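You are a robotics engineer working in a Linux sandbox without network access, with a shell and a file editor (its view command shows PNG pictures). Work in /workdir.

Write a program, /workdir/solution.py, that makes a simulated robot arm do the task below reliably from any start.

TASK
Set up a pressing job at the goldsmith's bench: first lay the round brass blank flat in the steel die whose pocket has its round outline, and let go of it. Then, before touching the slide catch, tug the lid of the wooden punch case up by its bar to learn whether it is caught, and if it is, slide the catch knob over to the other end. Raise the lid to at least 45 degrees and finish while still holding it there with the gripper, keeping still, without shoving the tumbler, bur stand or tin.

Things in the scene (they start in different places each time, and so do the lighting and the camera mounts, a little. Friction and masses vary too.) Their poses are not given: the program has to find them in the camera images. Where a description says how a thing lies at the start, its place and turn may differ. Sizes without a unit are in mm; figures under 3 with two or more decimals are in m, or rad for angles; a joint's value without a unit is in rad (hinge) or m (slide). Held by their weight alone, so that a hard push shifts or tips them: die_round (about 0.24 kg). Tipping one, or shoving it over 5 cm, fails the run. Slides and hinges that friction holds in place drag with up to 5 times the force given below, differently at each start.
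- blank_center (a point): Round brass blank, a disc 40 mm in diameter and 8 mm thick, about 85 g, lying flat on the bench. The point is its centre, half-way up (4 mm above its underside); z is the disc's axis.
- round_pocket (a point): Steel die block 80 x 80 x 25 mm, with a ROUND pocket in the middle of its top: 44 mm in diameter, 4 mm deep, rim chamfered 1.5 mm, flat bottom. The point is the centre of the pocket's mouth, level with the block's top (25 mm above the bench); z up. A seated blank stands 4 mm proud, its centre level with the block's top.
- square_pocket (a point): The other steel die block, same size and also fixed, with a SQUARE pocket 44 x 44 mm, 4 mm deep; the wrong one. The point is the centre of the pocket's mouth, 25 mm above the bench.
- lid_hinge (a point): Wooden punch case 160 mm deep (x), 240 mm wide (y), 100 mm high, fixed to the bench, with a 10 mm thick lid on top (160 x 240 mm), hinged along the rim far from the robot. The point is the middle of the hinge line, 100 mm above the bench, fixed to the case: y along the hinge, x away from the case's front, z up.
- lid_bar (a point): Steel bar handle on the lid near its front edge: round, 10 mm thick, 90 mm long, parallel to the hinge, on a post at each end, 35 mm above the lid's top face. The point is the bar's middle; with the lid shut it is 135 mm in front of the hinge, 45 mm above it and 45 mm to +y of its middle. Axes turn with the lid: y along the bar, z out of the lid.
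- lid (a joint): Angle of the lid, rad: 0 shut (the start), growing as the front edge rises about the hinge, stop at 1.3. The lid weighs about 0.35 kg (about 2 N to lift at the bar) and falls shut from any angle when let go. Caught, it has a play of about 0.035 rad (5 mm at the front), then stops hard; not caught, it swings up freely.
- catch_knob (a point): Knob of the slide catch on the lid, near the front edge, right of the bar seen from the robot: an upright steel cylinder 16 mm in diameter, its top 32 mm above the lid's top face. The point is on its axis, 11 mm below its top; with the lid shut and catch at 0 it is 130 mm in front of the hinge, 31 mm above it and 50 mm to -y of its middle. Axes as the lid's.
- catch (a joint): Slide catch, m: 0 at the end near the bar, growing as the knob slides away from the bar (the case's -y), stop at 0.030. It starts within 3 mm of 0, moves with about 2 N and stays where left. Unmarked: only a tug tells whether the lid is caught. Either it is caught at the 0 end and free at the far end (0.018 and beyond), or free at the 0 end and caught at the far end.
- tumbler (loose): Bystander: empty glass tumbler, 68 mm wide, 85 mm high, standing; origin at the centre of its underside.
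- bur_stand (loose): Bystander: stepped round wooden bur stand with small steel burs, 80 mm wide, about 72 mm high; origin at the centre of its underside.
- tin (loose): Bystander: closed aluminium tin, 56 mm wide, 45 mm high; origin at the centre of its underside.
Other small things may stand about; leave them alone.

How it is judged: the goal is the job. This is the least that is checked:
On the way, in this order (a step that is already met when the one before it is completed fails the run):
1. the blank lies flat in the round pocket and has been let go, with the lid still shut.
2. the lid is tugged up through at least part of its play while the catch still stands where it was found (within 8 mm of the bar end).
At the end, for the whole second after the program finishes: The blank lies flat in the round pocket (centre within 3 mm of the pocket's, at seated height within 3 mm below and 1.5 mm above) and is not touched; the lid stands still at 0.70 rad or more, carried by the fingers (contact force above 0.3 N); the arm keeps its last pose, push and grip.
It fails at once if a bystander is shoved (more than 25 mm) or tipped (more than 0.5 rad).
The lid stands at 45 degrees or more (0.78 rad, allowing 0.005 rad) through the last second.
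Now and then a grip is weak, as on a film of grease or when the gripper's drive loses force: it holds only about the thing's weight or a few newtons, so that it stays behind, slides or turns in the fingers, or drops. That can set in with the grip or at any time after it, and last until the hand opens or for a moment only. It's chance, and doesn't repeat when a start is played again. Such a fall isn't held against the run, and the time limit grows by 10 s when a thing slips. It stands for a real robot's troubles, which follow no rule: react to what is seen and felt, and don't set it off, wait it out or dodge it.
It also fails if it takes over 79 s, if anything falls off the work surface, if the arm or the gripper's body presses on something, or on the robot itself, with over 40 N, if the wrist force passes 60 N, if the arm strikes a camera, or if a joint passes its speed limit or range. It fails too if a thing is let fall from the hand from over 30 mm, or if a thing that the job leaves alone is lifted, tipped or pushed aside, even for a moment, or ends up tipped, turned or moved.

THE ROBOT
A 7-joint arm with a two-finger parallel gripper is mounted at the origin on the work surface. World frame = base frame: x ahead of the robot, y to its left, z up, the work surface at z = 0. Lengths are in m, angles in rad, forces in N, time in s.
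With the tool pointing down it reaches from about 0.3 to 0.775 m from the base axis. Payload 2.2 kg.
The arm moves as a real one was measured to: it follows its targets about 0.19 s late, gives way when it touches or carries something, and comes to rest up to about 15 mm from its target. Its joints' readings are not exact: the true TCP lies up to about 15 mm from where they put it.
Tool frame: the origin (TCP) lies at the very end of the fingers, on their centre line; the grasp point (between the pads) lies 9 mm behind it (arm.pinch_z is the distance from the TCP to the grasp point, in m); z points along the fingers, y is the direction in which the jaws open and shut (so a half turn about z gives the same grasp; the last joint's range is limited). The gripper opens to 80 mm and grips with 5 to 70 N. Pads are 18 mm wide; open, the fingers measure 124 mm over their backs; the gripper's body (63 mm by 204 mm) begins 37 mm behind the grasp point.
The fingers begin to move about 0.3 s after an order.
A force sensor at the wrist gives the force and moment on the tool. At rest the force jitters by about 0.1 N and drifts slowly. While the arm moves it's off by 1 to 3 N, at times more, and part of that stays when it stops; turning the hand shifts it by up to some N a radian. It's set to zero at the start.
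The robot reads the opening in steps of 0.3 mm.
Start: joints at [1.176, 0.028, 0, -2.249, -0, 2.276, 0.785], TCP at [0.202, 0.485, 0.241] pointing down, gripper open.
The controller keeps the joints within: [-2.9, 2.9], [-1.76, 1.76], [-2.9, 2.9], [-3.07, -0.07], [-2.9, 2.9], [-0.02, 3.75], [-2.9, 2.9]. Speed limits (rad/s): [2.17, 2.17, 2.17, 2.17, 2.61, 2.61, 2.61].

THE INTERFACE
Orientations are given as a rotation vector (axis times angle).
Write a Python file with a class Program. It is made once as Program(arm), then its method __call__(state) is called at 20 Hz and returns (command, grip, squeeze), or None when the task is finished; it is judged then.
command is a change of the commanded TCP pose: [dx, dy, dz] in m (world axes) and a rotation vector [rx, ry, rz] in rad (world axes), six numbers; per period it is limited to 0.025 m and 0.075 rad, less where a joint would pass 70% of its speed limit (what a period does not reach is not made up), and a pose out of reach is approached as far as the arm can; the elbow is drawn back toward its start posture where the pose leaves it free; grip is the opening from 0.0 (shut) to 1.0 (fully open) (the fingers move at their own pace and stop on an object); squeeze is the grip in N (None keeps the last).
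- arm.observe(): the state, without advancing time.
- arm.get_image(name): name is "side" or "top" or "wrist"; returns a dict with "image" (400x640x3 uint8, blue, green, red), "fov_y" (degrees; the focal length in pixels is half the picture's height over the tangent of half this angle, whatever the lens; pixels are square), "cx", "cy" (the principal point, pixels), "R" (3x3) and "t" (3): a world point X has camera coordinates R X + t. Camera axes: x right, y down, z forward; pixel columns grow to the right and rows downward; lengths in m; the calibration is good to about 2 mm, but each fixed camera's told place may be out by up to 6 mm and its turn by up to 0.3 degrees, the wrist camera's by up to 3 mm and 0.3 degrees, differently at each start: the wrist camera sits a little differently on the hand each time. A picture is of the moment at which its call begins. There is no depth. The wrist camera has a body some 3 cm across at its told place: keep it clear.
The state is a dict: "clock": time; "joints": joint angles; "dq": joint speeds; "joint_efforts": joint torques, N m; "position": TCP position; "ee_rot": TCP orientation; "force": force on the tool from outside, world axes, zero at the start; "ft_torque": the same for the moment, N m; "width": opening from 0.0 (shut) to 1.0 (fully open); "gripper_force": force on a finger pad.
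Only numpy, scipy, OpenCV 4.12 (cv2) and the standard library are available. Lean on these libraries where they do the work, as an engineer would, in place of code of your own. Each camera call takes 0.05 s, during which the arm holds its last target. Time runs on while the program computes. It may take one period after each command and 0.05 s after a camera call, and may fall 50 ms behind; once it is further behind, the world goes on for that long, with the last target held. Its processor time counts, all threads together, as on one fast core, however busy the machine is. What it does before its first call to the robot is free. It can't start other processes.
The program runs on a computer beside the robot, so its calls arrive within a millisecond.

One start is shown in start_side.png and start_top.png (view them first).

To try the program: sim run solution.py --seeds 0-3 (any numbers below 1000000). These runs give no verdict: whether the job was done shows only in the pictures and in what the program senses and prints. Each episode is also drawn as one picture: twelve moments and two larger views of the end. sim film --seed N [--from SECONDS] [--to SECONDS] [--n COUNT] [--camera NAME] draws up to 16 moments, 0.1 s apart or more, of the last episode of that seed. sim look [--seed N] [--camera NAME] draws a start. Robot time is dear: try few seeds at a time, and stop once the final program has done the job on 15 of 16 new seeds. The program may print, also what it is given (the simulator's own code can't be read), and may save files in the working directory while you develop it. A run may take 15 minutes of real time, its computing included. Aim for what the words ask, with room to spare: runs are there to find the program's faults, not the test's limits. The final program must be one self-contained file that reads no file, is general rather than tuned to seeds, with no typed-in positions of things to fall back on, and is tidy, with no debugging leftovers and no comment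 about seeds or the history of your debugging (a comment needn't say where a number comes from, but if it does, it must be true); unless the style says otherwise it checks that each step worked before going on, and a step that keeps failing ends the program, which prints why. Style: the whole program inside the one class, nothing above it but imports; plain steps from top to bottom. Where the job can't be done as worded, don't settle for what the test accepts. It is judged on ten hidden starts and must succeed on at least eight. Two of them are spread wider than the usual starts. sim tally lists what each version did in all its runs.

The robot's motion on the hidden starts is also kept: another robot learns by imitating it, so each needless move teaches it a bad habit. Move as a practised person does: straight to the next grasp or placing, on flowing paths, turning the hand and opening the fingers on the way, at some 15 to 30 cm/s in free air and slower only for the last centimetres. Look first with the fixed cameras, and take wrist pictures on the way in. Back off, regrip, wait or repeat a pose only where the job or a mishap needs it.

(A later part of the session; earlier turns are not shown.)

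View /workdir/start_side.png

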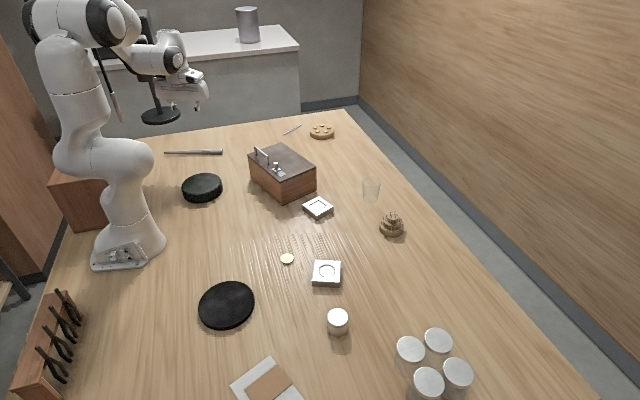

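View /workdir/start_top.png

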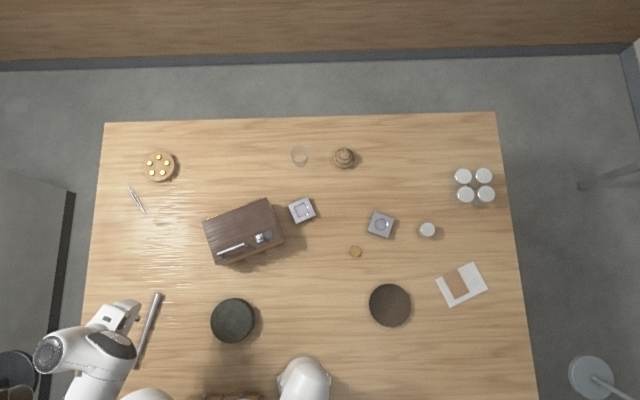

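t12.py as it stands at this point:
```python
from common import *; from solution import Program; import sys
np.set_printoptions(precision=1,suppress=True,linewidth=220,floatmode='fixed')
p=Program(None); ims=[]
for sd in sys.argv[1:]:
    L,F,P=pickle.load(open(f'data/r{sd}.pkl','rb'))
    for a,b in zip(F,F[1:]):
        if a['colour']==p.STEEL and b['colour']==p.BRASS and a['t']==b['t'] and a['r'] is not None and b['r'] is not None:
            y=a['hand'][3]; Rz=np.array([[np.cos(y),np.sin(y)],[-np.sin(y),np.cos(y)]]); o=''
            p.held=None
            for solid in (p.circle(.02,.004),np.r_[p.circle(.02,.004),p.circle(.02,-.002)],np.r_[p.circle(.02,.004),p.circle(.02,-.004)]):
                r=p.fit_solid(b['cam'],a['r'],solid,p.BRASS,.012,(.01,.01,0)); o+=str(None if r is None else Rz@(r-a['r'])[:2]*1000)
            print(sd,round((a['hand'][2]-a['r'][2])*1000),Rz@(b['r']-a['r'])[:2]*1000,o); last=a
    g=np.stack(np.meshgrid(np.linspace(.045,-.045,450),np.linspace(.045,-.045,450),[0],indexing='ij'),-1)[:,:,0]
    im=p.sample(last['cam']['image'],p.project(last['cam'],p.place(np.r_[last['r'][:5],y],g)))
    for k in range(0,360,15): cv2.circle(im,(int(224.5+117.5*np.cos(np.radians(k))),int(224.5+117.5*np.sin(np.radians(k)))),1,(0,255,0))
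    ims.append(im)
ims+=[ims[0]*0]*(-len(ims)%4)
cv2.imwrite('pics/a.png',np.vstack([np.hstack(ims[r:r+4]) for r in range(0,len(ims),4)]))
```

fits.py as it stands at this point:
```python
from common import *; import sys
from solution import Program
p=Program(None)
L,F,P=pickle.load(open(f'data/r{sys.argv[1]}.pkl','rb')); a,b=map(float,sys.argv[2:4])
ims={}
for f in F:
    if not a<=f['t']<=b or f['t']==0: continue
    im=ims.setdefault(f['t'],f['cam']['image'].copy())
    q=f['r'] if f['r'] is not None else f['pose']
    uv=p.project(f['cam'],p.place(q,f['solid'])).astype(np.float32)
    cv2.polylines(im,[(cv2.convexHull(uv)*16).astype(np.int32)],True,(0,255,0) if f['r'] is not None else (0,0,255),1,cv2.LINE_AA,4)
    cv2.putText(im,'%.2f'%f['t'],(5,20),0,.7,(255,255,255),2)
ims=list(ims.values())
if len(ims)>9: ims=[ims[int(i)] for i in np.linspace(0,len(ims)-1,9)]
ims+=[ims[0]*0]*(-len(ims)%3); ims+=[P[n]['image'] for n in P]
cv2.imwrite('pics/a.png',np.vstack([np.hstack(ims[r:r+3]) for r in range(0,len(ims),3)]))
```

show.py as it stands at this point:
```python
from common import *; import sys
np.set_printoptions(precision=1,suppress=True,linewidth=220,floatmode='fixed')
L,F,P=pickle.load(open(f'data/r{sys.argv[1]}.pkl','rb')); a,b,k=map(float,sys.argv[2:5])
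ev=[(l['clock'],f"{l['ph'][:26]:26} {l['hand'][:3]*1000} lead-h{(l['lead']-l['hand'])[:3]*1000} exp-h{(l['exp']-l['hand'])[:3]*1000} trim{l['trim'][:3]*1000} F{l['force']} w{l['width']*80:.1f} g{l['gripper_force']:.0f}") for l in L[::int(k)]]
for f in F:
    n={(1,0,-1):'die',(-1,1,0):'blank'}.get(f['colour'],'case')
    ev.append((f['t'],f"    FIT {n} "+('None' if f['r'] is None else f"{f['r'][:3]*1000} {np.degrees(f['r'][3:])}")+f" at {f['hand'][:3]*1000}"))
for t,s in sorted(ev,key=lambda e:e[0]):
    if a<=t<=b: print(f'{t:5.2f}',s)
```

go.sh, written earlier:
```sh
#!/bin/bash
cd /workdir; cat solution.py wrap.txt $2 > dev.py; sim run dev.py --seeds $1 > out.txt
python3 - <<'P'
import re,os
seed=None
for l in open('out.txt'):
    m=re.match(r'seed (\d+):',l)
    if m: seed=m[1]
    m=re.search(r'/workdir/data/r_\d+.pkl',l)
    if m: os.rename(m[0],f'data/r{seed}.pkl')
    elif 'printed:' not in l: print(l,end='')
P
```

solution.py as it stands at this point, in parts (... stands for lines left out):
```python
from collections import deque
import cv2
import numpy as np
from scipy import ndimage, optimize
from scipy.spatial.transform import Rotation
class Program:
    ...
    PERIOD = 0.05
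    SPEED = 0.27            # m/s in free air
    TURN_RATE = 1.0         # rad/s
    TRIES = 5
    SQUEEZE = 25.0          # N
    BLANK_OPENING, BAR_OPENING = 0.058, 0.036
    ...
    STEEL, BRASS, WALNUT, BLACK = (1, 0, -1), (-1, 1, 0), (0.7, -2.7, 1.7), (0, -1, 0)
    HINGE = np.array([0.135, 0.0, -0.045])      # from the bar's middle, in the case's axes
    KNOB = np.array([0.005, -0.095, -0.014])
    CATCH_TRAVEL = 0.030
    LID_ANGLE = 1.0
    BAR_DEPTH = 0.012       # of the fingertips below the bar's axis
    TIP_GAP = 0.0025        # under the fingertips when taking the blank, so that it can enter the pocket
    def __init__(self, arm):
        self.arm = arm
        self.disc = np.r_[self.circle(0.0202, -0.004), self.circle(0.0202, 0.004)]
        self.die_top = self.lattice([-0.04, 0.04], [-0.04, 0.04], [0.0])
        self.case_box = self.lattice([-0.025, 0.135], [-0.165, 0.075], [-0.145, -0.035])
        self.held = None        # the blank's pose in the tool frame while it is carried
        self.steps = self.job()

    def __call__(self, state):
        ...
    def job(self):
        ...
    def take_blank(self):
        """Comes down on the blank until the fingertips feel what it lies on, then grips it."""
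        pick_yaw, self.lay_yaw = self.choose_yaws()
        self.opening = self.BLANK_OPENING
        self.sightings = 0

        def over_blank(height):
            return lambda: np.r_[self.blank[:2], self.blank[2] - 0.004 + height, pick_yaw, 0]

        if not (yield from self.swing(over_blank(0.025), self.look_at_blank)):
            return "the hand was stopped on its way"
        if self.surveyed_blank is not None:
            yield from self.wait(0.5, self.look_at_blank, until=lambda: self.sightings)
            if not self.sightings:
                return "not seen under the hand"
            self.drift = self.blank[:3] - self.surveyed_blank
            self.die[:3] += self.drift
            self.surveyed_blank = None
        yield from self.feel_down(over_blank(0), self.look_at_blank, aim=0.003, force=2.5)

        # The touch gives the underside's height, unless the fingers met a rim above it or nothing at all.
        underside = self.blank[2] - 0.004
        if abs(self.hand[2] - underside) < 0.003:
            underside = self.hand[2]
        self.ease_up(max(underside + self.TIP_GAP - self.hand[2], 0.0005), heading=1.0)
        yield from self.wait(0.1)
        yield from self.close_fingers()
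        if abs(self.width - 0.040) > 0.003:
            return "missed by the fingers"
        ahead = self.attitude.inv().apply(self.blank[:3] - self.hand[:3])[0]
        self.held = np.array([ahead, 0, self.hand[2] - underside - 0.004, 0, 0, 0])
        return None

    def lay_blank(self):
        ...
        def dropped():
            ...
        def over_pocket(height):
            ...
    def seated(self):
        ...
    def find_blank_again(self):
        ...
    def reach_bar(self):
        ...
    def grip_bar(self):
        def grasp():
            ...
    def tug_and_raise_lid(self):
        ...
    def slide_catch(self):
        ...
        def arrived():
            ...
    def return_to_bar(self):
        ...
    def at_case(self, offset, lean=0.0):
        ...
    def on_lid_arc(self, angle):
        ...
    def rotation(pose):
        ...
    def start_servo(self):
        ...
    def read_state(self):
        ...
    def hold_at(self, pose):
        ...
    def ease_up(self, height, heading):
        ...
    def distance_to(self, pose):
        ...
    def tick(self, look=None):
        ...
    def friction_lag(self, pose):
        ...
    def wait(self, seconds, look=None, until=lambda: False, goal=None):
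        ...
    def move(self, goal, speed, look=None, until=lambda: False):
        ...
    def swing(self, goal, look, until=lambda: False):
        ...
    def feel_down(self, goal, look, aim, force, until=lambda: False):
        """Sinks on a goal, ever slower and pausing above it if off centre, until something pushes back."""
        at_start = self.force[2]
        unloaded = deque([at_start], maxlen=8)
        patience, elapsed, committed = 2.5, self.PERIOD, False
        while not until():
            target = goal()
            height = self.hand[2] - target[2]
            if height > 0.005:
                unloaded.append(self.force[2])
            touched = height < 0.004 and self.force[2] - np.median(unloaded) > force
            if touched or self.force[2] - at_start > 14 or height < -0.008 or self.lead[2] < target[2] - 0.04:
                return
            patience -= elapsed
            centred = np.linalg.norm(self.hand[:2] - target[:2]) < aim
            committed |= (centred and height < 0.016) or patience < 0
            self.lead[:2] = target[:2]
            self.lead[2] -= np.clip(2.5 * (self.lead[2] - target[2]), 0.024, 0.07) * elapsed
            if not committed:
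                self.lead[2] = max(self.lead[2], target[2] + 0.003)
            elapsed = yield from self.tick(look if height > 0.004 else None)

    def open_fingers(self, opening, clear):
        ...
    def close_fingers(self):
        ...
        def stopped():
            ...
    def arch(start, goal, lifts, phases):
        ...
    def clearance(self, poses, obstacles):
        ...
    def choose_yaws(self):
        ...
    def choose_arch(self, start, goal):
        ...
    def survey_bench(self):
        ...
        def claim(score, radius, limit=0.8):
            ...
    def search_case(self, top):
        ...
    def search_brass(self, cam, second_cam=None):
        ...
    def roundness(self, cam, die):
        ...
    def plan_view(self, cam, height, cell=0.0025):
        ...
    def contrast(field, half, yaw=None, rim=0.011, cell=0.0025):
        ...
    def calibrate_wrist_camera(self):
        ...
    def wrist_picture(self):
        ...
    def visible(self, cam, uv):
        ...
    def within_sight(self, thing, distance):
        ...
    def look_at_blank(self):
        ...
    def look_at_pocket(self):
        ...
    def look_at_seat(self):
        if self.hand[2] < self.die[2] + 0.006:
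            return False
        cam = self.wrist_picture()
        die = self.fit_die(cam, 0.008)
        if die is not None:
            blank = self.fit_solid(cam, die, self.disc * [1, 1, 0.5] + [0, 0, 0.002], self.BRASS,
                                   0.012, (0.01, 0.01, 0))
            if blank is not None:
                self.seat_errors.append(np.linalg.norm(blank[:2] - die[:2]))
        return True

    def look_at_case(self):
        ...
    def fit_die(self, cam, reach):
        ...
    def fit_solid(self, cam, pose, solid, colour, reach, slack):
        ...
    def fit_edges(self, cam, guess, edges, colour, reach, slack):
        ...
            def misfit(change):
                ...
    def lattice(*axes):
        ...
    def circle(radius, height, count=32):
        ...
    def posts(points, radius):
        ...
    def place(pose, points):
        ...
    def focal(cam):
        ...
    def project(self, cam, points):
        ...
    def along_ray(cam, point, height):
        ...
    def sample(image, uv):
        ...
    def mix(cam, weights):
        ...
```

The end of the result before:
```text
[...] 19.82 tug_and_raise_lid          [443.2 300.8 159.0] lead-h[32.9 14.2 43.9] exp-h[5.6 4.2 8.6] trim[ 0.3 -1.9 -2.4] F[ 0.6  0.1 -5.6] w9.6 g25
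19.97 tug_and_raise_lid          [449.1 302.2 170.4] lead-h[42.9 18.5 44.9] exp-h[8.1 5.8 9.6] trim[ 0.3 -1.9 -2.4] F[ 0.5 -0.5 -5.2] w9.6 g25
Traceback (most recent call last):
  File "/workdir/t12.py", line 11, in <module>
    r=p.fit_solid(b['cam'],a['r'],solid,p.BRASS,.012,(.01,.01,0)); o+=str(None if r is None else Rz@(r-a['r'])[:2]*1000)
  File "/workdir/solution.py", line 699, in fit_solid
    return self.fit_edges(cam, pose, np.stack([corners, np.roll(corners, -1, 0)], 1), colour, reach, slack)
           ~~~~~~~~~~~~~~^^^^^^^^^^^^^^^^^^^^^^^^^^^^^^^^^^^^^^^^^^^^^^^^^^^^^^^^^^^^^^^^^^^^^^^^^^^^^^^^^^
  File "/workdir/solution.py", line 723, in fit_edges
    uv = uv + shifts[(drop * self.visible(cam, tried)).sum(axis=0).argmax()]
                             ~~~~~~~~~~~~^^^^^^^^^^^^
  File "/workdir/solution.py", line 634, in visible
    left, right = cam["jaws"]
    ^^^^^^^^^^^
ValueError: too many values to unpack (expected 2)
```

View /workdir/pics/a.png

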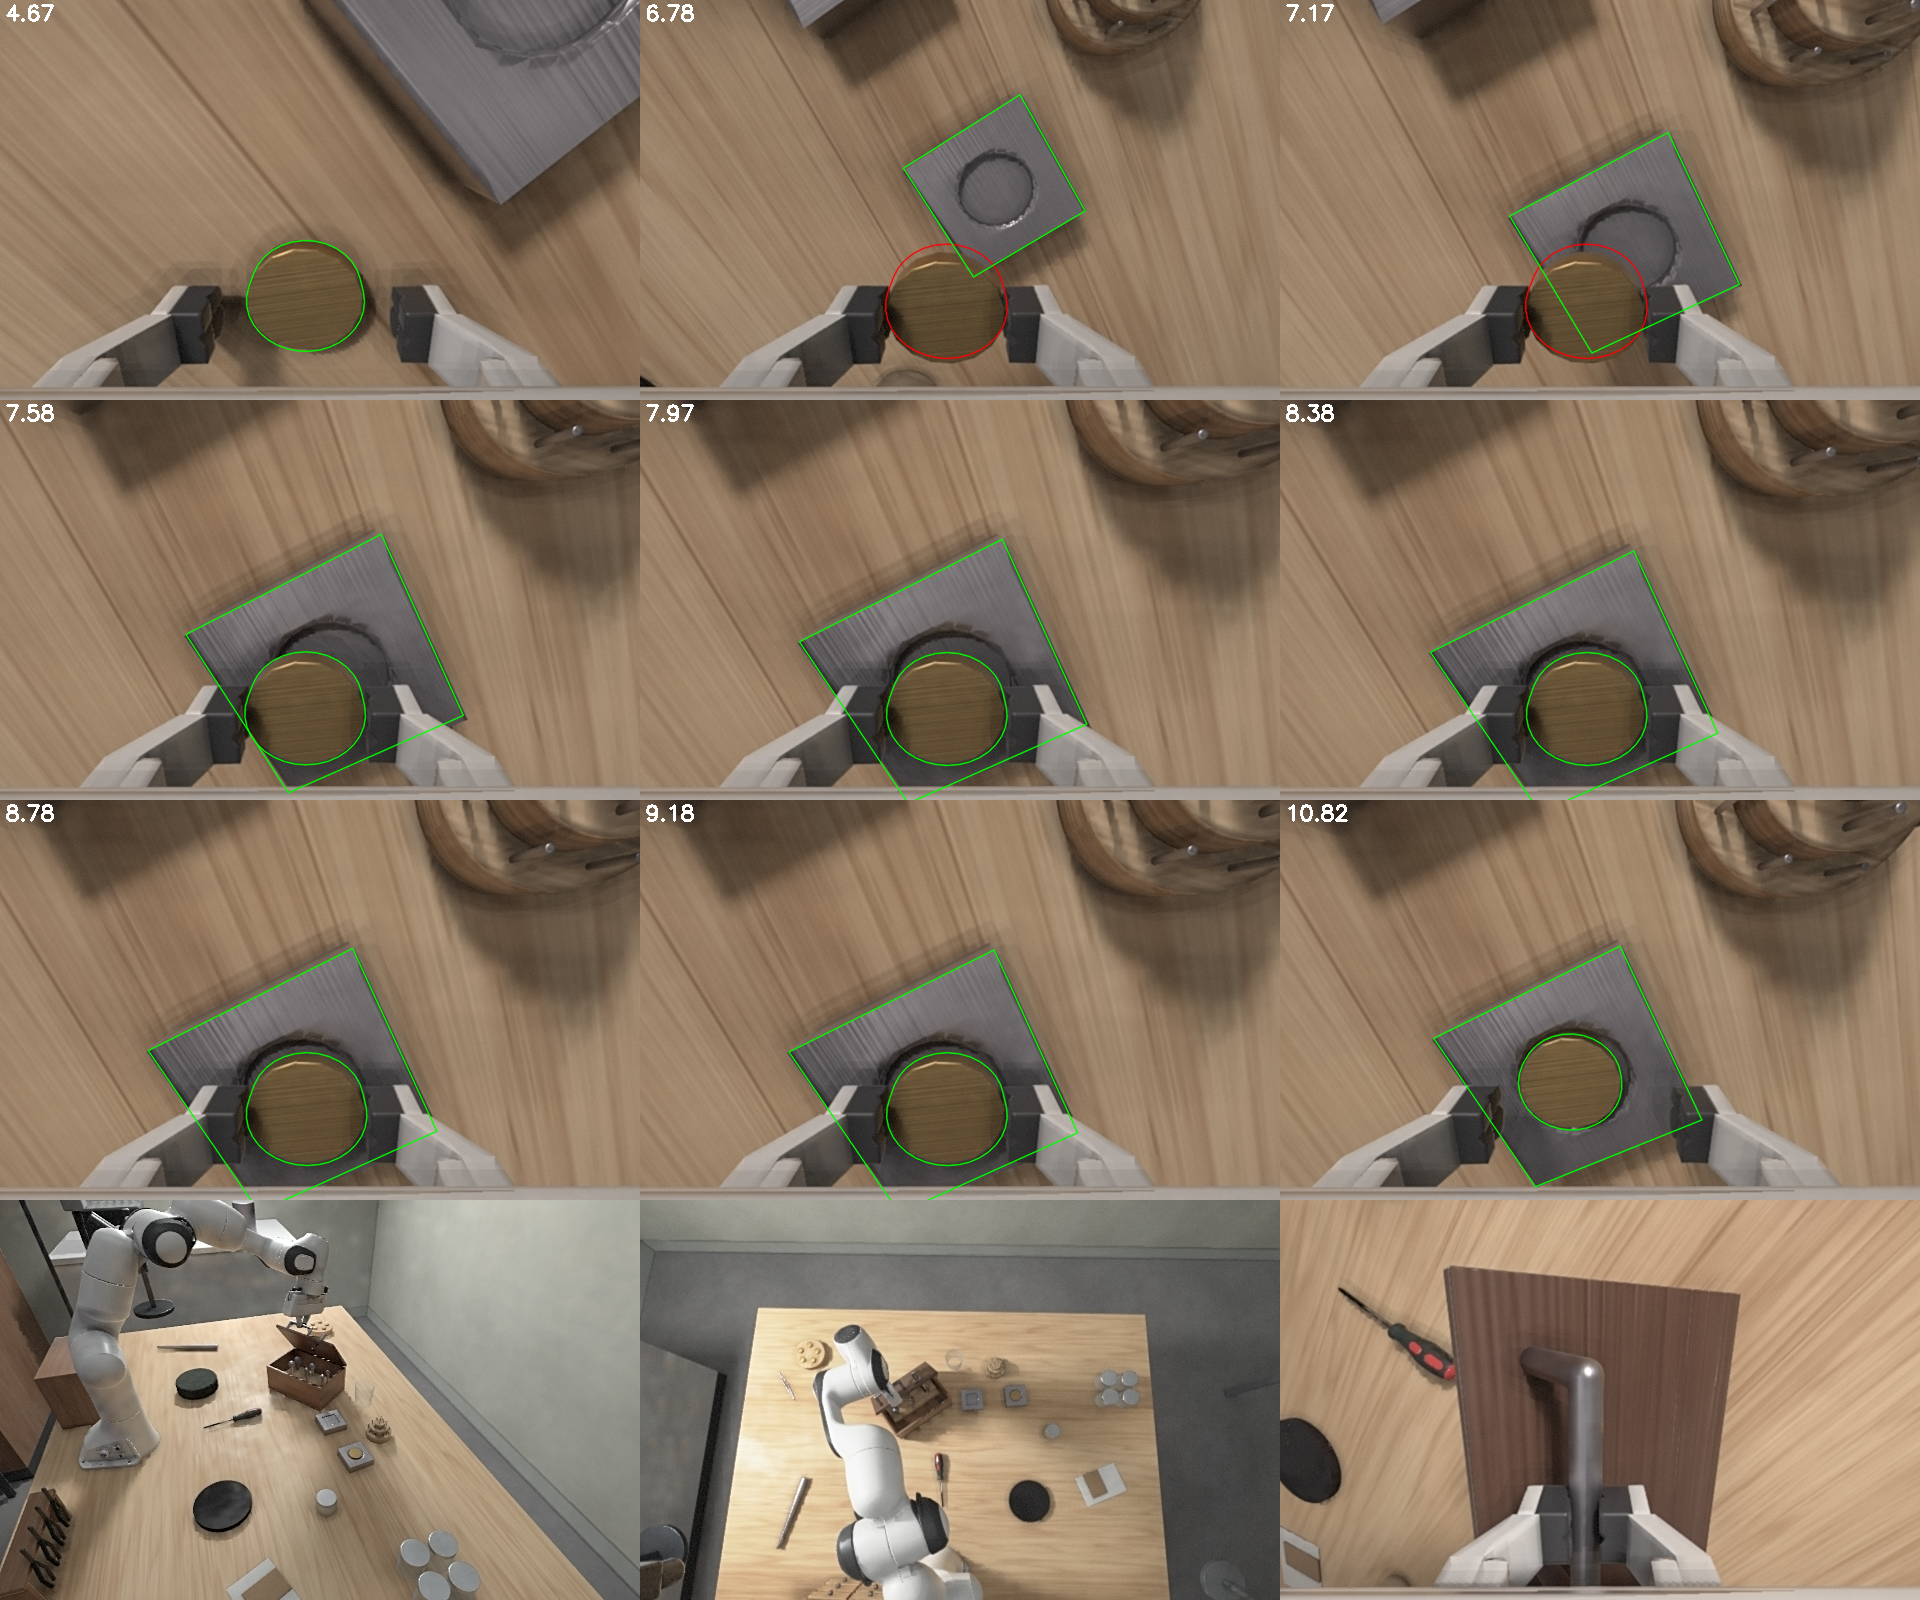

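```bash
cd /workdir; sed -i "s/p.held=None/p.held=None; b['cam']['jaws']=b['cam']['jaws'][:2]/" t12.py; python3 t12.py 3 4 5 6 7 8 9 10
```

View /workdir/pics/a.png

```text
3 6 [1.1 1.5] [0.2 1.2][0.8 1.7][0.5 1.7]
3 16 [-0.1  0.6] [0.9 0.5][-0.4  0.6][0.8 1.0]
4 7 [-0.0  1.8] [0.8 1.8][0.4 1.8][0.0 1.7]
4 25 [-0.2  1.7] [0.7 1.8][-0.4  1.7][-0.4  1.7]
5 7 [-0.5  1.5] [-0.2  1.6][-0.9  1.5][-1.2  1.5]
5 19 [0.7 1.0] [1.6 0.8][0.7 1.0][1.0 0.9]
6 8 [0.1 1.1] [1.1 1.0][0.4 1.1][1.1 1.1]
6 24 [0.6 1.1] [1.1 1.0][0.5 1.1][0.6 1.1]
7 8 [ 2.4 -0.4] [ 2.5 -0.3][ 2.1 -0.2][ 1.9 -0.0]
7 26 [ 1.5 -0.1] [2.2 0.1][ 1.2 -0.2][ 1.0 -0.2]
8 7 [-1.4  0.7] [-1.2  0.6][-1.8  0.6][-2.2  0.6]
8 19 [-0.2  0.2] [ 1.0 -0.0][-0.5  0.2][0.9 0.2]
9 7 [-1.2 -0.1] [-0.8 -0.2][-1.6 -0.0][-1.9  0.0]
9 19 [-0.0 -0.8] [ 0.7 -0.9][-0.5 -0.8][-1.0 -0.7]
10 6 [-1.4  0.9] [0.2 1.1][-1.9  0.8][-2.4  0.8]
10 15 [-0.1  2.1] [0.9 1.9][-0.5  2.2][-0.2  2.1]
```

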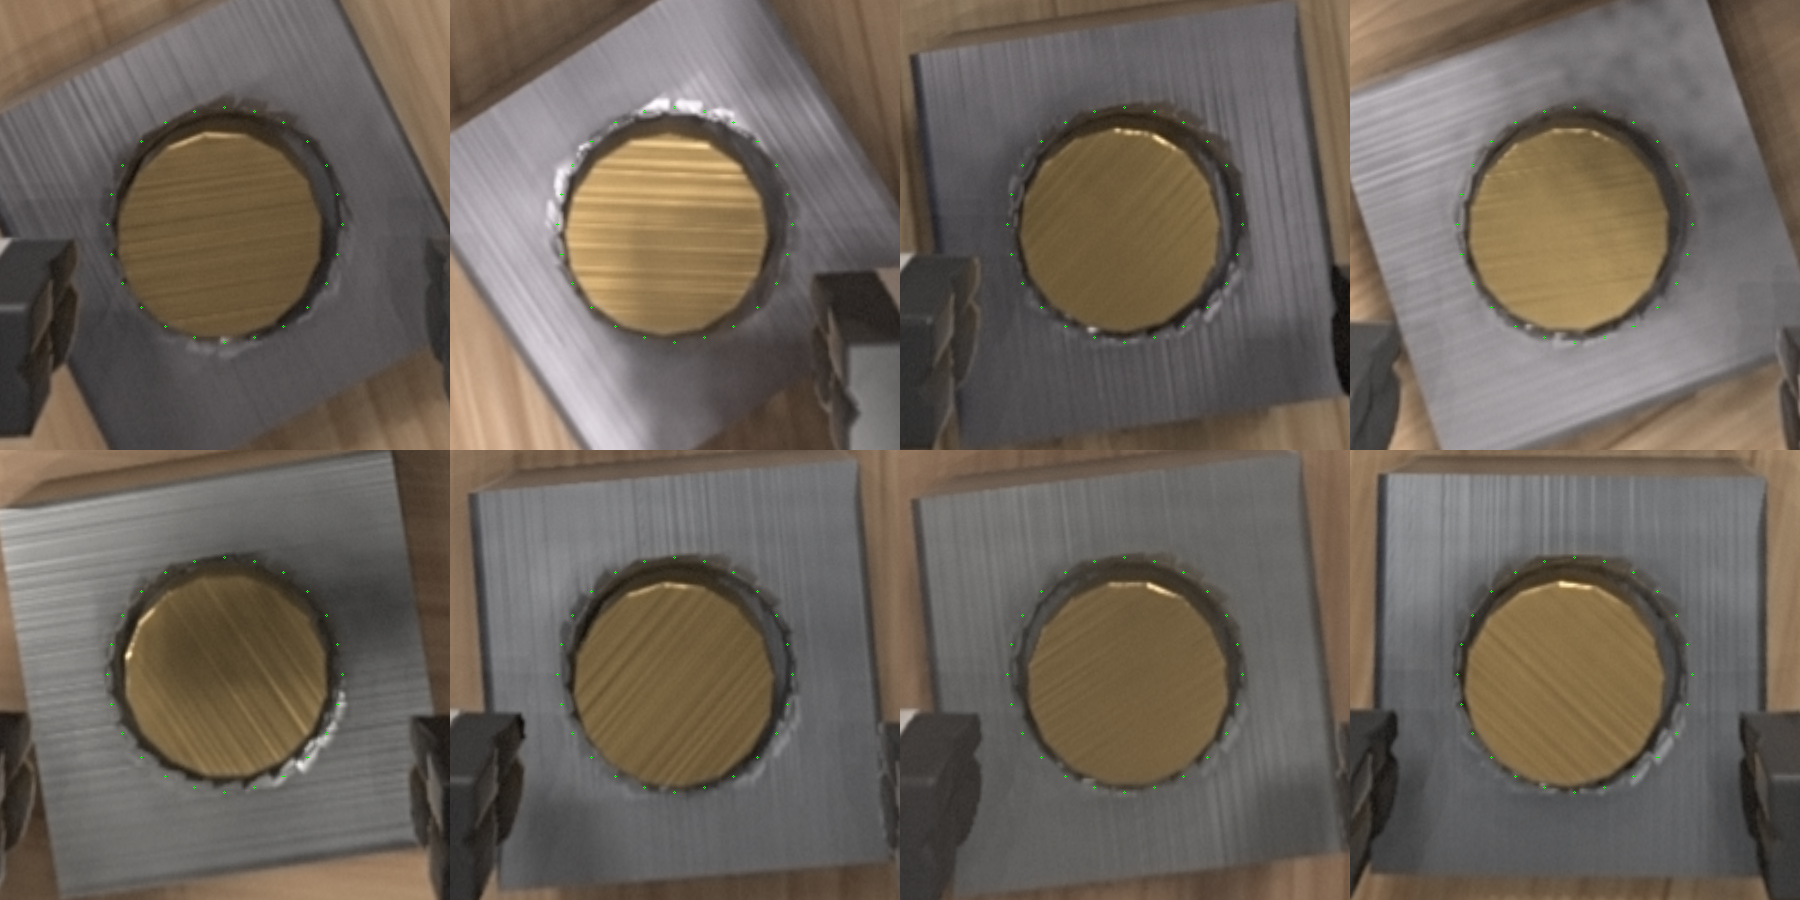

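```bash
cd /workdir; python3 - <<'E'
s=open('solution.py').read()
def R(a,b):
    global s
    assert s.count(a)==1,(s.count(a),a)
    s=s.replace(a,b)
R("""        yield from self.feel_down(over_blank(0), self.look_at_blank, aim=0.003, force=2.5)

        # The touch gives the underside's height, unless the fingers met a rim above it or nothing at all.
        underside = self.blank[2] - 0.004
        if abs(self.hand[2] - underside) < 0.003:
            underside = self.hand[2]
        self.ease_up(max(underside + self.TIP_GAP - self.hand[2], 0.0005), heading=1.0)
""","""        felt = yield from self.feel_down(over_blank(0), self.look_at_blank, aim=0.003, force=2.5)

        underside = self.hand[2] if felt else self.blank[2] - 0.004
        if np.linalg.norm(self.blank[:2] - self.die[:2]) < 0.012:
            underside -= 0.002      # it hangs partly in the pocket
        self.ease_up(max(underside + self.TIP_GAP - self.hand[2], 0.0005), heading=1.0)
""")
R("""            if touched or self.force[2] - at_start > 14 or height < -0.008 or self.lead[2] < target[2] - 0.04:
                return
""","""            if touched or self.force[2] - at_start > 14:
                return True
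            if height < -0.009 or self.lead[2] < target[2] - 0.04:
                break
""")
R("""            elapsed = yield from self.tick(look if height > 0.004 else None)
""","""            elapsed = yield from self.tick(look if height > 0.004 else None)
        return False
""")
R("touched = height < 0.004 and","touched = height < 0.005 and")
R("if height > 0.005:","if height > 0.006:")
R("self.circle(0.0202, -0.004), self.circle(0.0202, 0.004)","self.circle(0.02, -0.004), self.circle(0.02, 0.004)")
R("self.hand[2] < self.die[2] + 0.006","self.hand[2] < self.die[2] + 0.012")
open('solution.py','w').write(s)
E
cat > fault.txt <<'E'

B2=Program
class Program(B2):
    def __call__(s,st):
        r=B2.__call__(s,st)
        if r is None or not s.L: return r
        if not hasattr(s,'f'): s.f={}; s.k=int(abs(s.blank[0])*1e5)%4; print('fault kind',s.k)
        ph=s.L[-1]['ph']; t=st['clock']; d=np.linalg.norm(s.hand[:2]-s.die[:2])
        if ph.startswith('lay_blank') and s.held is not None and 'b' not in s.f and [s.hand[2]>.02,d<.075,d<.045,d<.012][s.k]: s.f['b']=t
        if ph.startswith('tug') and 'l' not in s.f and s.hand[2]-s.case[2]>[-1,.0,.03,.06][s.k]: s.f['l']=t
        for k,w in(('b',.56),('l',.4)):
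            if k in s.f and t<s.f[k]+.3: return r[0],w,r[2]
        return r
E
./go.sh 11-16 fault.txt
```

```text
seed 11: ran (26.88 s, 0.28 s of it while the program computed)
  peaks (forces smoothed over 0.04 s; joint_speed as a share of its limit): {'wrist_N': 15.57, 'joint_speed': 0.46}
    fault kind 2
    Blank: slipped out of the fingers.
    Lid: caught.
    Lid: bar slipped out of the fingers.
    Done: the blank is seated and the lid is held open.
    seat [2.5 2.2 2.2]
seed 12: ran (27.84 s, 0.49 s of it while the program computed)
  peaks (forces smoothed over 0.04 s; joint_speed as a share of its limit): {'wrist_N': 11.89, 'joint_speed': 0.41}
    fault kind 2
    Blank: slipped out of the fingers.
    Lid: bar slipped out of the fingers.
    Done: the blank is seated and the lid is held open.
    seat [0.9 1.2]
seed 13: ran (25.57 s, 0.17 s of it while the program computed)
  peaks (forces smoothed over 0.04 s; joint_speed as a share of its limit): {'wrist_N': 13.26, 'joint_speed': 0.44}
    fault kind 0
    Blank: slipped out of the fingers.
    Lid: bar slipped out of the fingers.
    Done: the blank is seated and the lid is held open.
    seat [0.8 0.9]
seed 14: ran (30.92 s, 0.22 s of it while the program computed)
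  peaks (forces smoothed over 0.04 s; joint_speed as a share of its limit): {'wrist_N': 15.74, 'joint_speed': 0.57}
    fault kind 0
    Blank: slipped out of the fingers.
    Lid: bar slipped out of the fingers.
    Lid: caught.
    Done: the blank is seated and the lid is held open.
    seat [0.7 0.8]
seed 15: ran (30.38 s, 0.28 s of it while the program computed)
  peaks (forces smoothed over 0.04 s; joint_speed as a share of its limit): {'wrist_N': 15.93, 'joint_speed': 0.61}
    fault kind 0
    Blank: slipped out of the fingers.
    Lid: bar slipped out of the fingers.
    Lid: caught.
    Done: the blank is seated and the lid is held open.
    seat [0.8 0.8]
seed 16: ran (21.77 s, 0.23 s of it while the program computed)
  peaks (forces smoothed over 0.04 s; joint_speed as a share of its limit): {'wrist_N': 13.85, 'joint_speed': 0.61}
    fault kind 2
    Blank: slipped out of the fingers.
    Lid: bar slipped out of the fingers.
    Done: the blank is seated and the lid is held open.
    seat [1.1 1.  1. ]
seed 11 drawn, picture: /workdir/pics/film_43_11.png
seed 12 drawn, picture: /workdir/pics/film_43_12.png
seed 13 drawn, picture: /workdir/pics/film_43_13.png
seed 14 drawn, picture: /workdir/pics/film_43_14.png
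seed 15 drawn, picture: /workdir/pics/film_43_15.png
seed 16 drawn, picture: /workdir/pics/film_43_16.png
6 run
```

```bash
cd /workdir; python3 t12.py 11 12 16 13; cp pics/a.png pics/b.png; python3 fits.py 11 5 10.5; python3 show.py 11 5.5 10.5 3 | cut -c1-150
```

View /workdir/pics/b.png

View /workdir/pics/a.png

```text
11 94 [-2.4 -0.7] [-2.6 -0.7][-2.6 -0.7][-2.7 -0.7]
11 91 [-2.1 -0.6] [-2.0 -0.7][-2.4 -0.7][-2.6 -0.7]
11 91 [-2.1 -0.6] [-1.7 -0.6][-2.3 -0.6][-2.6 -0.6]
12 88 [ 0.4 -6.6] [ 0.8 -6.5][ 0.1 -6.6][-0.1 -6.6]
12 86 [ 0.3 -6.7] [ 0.8 -6.6][ 0.0 -6.7][-0.1 -6.7]
12 86 [ 0.2 -6.7] [ 0.8 -6.6][ 0.1 -6.7][-0.1 -6.7]
12 15 [0.9 0.1] [1.1 0.2][1.2 0.0][ 1.2 -0.0]
12 38 [1.2 0.2] [0.9 0.6][1.2 0.1][1.1 0.1]
16 90 [0.3 1.1] [1.3 1.6][0.1 1.1][-0.1  1.2]
16 86 [0.2 1.0] [1.0 1.3][-0.0  1.0][-0.1  1.1]
16 86 [0.2 1.0] [1.2 1.5][-0.0  1.0][-0.2  1.0]
13 17 [-0.8  0.3] [-0.3  0.3][-1.2  0.5][-1.7  0.6]
13 41 [-0.8  0.4] [-0.2  0.3][-1.2  0.4][-1.6  0.7]
 5.58 lay_blank/swing            [ 554.1 -143.4    7.1] lead-h[ 0.3  5.9 39.8] exp-h[ 0.3 -0.2 -0.0] trim[-0.3  0.2  0.2] F[-0.1 -0.1 -0.1] w38.7 g25
 5.73 lay_blank/swing            [ 554.4 -143.7    8.5] lead-h[-0.2 23.6 74.9] exp-h[0.0 0.8 4.9] trim[-0.3  0.2  0.3] F[-0.4 -0.6 -1.7] w38.7 g25
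 5.88 lay_blank/swing            [ 557.6 -142.4   19.5] lead-h[-3.5 50.8 92.2] exp-h[-3.2  4.0 13.2] trim[-0.4  0.3  0.6] F[ 0.5 -1.2 -2.0] w38.7 g25
 6.03 lay_blank/swing            [ 560.9 -134.5   45.7] lead-h[-7.1 75.8 68.2] exp-h[-6.6  8.4 18.0] trim[-0.6  0.4  0.8] F[-0.1 -1.8 -2.5] w38.7 g25
 6.18 lay_blank/swing            [ 563.9 -114.8   80.8] lead-h[-10.2  70.4  11.3] exp-h[-9.8 10.8 11.7] trim[-0.9  0.6  1.1] F[-0.1 -1.0 -0.3] w38.7 g
 6.28     FIT blank None at [564.6 -95.1  99.3]
 6.28     FIT die [551.9 -47.4  30.7] [0.0 0.0 0.9] at [564.6 -95.1  99.3]
 6.38 lay_blank/swing            [564.0 -74.5 108.0] lead-h[-11.8  27.5 -38.5] exp-h[-10.1   5.2  -2.5] trim[-1.5  0.4  0.9] F[-0.1  0.5  0.2] w38.7 g
 6.48     FIT blank [-0.1  0.4 -1.5] [0.0 0.0 0.0] at [560.9 -58.3 106.3]
 6.48     FIT die [552.3 -47.8  27.1] [0.0 0.0 1.1] at [560.9 -58.3 106.3]
 6.58 lay_blank/swing            [556.3 -47.3  97.8] lead-h[ -4.4  -0.3 -43.2] exp-h[-2.8 -1.2 -7.7] trim[-2.1 -0.3  0.5] F[-0.3  1.3 -0.6] w38.7 g25
 6.68     FIT blank [-0.4 -0.3 -1.5] [0.0 0.0 0.0] at [553.6 -43.5  86.9]
 6.68     FIT die [553.1 -49.7  26.9] [0.0 0.0 1.0] at [553.6 -43.5  86.9]
 6.78 lay_blank/feel_down        [552.1 -44.4  74.8] lead-h[  1.3  -4.9 -30.9] exp-h[ 0.5 -1.1 -5.3] trim[-2.1 -0.8  0.1] F[ 0.3  0.1 -0.5] w43.5 g0
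 6.88     FIT blank None at [550.7 -46.1  64.5]
 6.88     FIT die [553.0 -49.1  27.3] [0.0 0.0 1.0] at [550.7 -46.1  64.5]
 6.98 lay_blank/feel_down        [549.6 -47.9  56.2] lead-h[  3.8  -0.9 -18.3] exp-h[ 2.7  0.4 -1.6] trim[-1.5 -0.6  0.5] F[ 0.5 -0.3 -0.2] w44.8 g0
 7.08     FIT blank None at [549.1 -48.9  50.4]
 7.08     FIT die [553.0 -48.4  27.9] [0.0 0.0 1.0] at [549.1 -48.9  50.4]
 7.18 find_blank_again/move      [550.1 -49.1  46.4] lead-h[ 0.0  0.0 11.0] exp-h[0.0 0.0 0.0] trim[-0.4 -0.3  0.8] F[-0.7 -0.2  0.1] w33.9 g0
 7.33 find_blank_again/move      [551.6 -49.0  43.3] lead-h[-1.5 -0.1 47.1] exp-h[-1.5 -0.1  3.8] trim[-0.8 -0.3  1.6] F[-1.1  0.0 -0.4] w19.4 g0
 7.48 find_blank_again/move      [553.3 -49.9  49.0] lead-h[-3.2  0.9 71.0] exp-h[-3.2  0.9  6.7] trim[-1.2 -0.3  2.1] F[-0.4 -0.1 -1.0] w4.5 g0
 7.63 find_blank_again/wait      [555.2 -50.1  65.9] lead-h[-5.1  1.0 54.1] exp-h[-5.1  1.0 10.0] trim[-1.6 -0.2  2.3] F[-0.6  0.1 -0.2] w15.1 g0
 7.78 find_blank_again/wait      [556.4 -49.3  92.0] lead-h[-6.3  0.2 28.0] exp-h[-6.3  0.2  7.9] trim[-2.2 -0.1  2.4] F[ 0.8 -0.2  0.7] w29.9 g0
 7.93 find_blank_again/wait      [555.9 -49.0 115.4] lead-h[-5.8 -0.0  4.6] exp-h[-5.8 -0.0 -0.4] trim[-3.3 -0.1  1.8] F[-0.4  0.2  1.0] w44.8 g0
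 8.08 find_blank_again/wait      [552.7 -49.4 124.3] lead-h[-2.5  0.3 -4.3] exp-h[-2.5  0.3 -5.0] trim[-4.5 -0.1  0.2] F[ 0.1 -0.1  1.1] w56.8 g0
 8.18     FIT blank [553.2 -52.3  30.2] [0.0 0.0 0.0] at [549.3 -49.4 122.8]
 8.18     FIT die [553.3 -49.8  29.0] [0.0 0.0 0.9] at [549.3 -49.4 122.8]
 8.18     FIT blank [553.3 -52.3  29.0] [0.0 0.0 0.9] at [549.3 -49.4 122.8]
 8.33 find_blank_again/wait      [546.2 -48.9 120.3] lead-h[ 4.0 -0.2 -0.3] exp-h[ 4.0 -0.2 -0.4] trim[-3.6 -0.0 -0.8] F[ 0.1 -0.4 -0.1] w58.1 g0
 8.38     FIT die [553.6 -49.8  29.3] [0.0 0.0 0.9] at [546.0 -48.8 120.2]
 8.38     FIT blank [553.7 -52.1  29.3] [0.0 0.0 0.9] at [546.0 -48.8 120.2]
 8.53 find_blank_again/wait      [546.0 -48.5 120.2] lead-h[ 4.1 -0.6 -0.2] exp-h[ 4.1 -0.6 -0.2] trim[-1.8 -0.2 -0.8] F[-0.1 -0.2 -0.2] w58.1 g0
 8.58     FIT die [553.6 -49.8  29.3] [0.0 0.0 0.9] at [546.0 -48.4 120.2]
 8.58     FIT blank [553.7 -52.0  29.3] [0.0 0.0 0.9] at [546.0 -48.4 120.2]
 8.73 find_blank_again/wait      [546.4 -48.5 120.7] lead-h[ 3.7 -0.6 -0.7] exp-h[ 3.7 -0.6 -0.7] trim[-0.1 -0.5 -1.0] F[-0.2 -0.2  0.0] w58.1 g0
 8.88 reach_bar/swing            [546.9 -48.7 121.6] lead-h[-1.6 28.2 25.2] exp-h[ 3.2 -0.4 -1.6] trim[ 1.0 -0.7 -1.4] F[-0.0 -0.5  0.0] w58.1 g0
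 9.03 reach_bar/swing            [547.7 -47.0 123.0] lead-h[-8.4 61.9 42.4] exp-h[1.7 1.9 1.6] trim[ 1.6 -0.8 -1.8] F[-0.3 -1.3  0.2] w58.1 g0
 9.18 reach_bar/swing            [548.8 -36.8 127.2] lead-h[-15.8  88.6  53.8] exp-h[-1.9  6.9  9.5] trim[ 1.6 -0.8 -1.6] F[ 0.5 -1.6 -0.3] w58.1 g0
 9.33 reach_bar/swing            [548.3 -12.6 141.2] lead-h[-21.7 102.0  53.4] exp-h[-6.2 10.6 13.6] trim[ 1.5 -0.7 -1.3] F[ 0.3 -0.4 -0.7] w58.1 g0
 9.48 reach_bar/swing            [546.5  24.8 162.0] lead-h[-26.3 102.8  44.0] exp-h[-10.2   8.0  10.0] trim[ 1.3 -0.8 -1.1] F[ 0.4 -0.1 -0.4] w58.1 g
 9.63 reach_bar/swing            [541.4  65.6 180.7] lead-h[-27.8 101.0  34.3] exp-h[-11.4   4.2   6.1] trim[ 1.1 -1.0 -1.1] F[0.1 0.5 0.2] w58.1 g0
 9.78 reach_bar/swing            [533.5 104.3 194.2] lead-h[-26.6 101.8  26.5] exp-h[-9.9  3.4  5.2] trim[ 0.9 -1.2 -1.0] F[-0.2 -0.4  0.3] w58.1 g0
 9.93 reach_bar/swing            [523.8 141.8 203.3] lead-h[-23.4 102.7  17.4] exp-h[-6.8  4.4  6.2] trim[ 0.7 -1.4 -0.9] F[-0.5 -0.5  0.7] w58.1 g0
10.08 reach_bar/swing            [515.0 179.9 210.8] lead-h[-19.6  94.0   2.8] exp-h[-4.6  5.4  5.7] trim[ 0.6 -1.6 -0.8] F[1.2 0.4 0.5] w58.1 g0
10.23 reach_bar/swing            [506.1 217.0 217.5] lead-h[-13.8  75.2 -18.1] exp-h[-2.0  6.0  1.4] trim[ 0.5 -1.8 -0.7] F[ 0.9 -0.1 -0.0] w58.1 g0
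10.28     FIT case [494.7 291.5 150.3] [ 0.6 -1.1 -9.2] at [503.3 228.7 218.9]
10.43 reach_bar/swing            [496.5 258.7 217.4] lead-h[ -1.7  32.6 -37.1] exp-h[ 0.5  6.0 -4.8] trim[ 0.7 -2.2 -0.8] F[-0.4  1.0  1.2] w58.1 g0
10.48     FIT case [493.8 292.1 147.5] [ 0.1 -2.4 -9.0] at [494.8 266.0 215.0]
```

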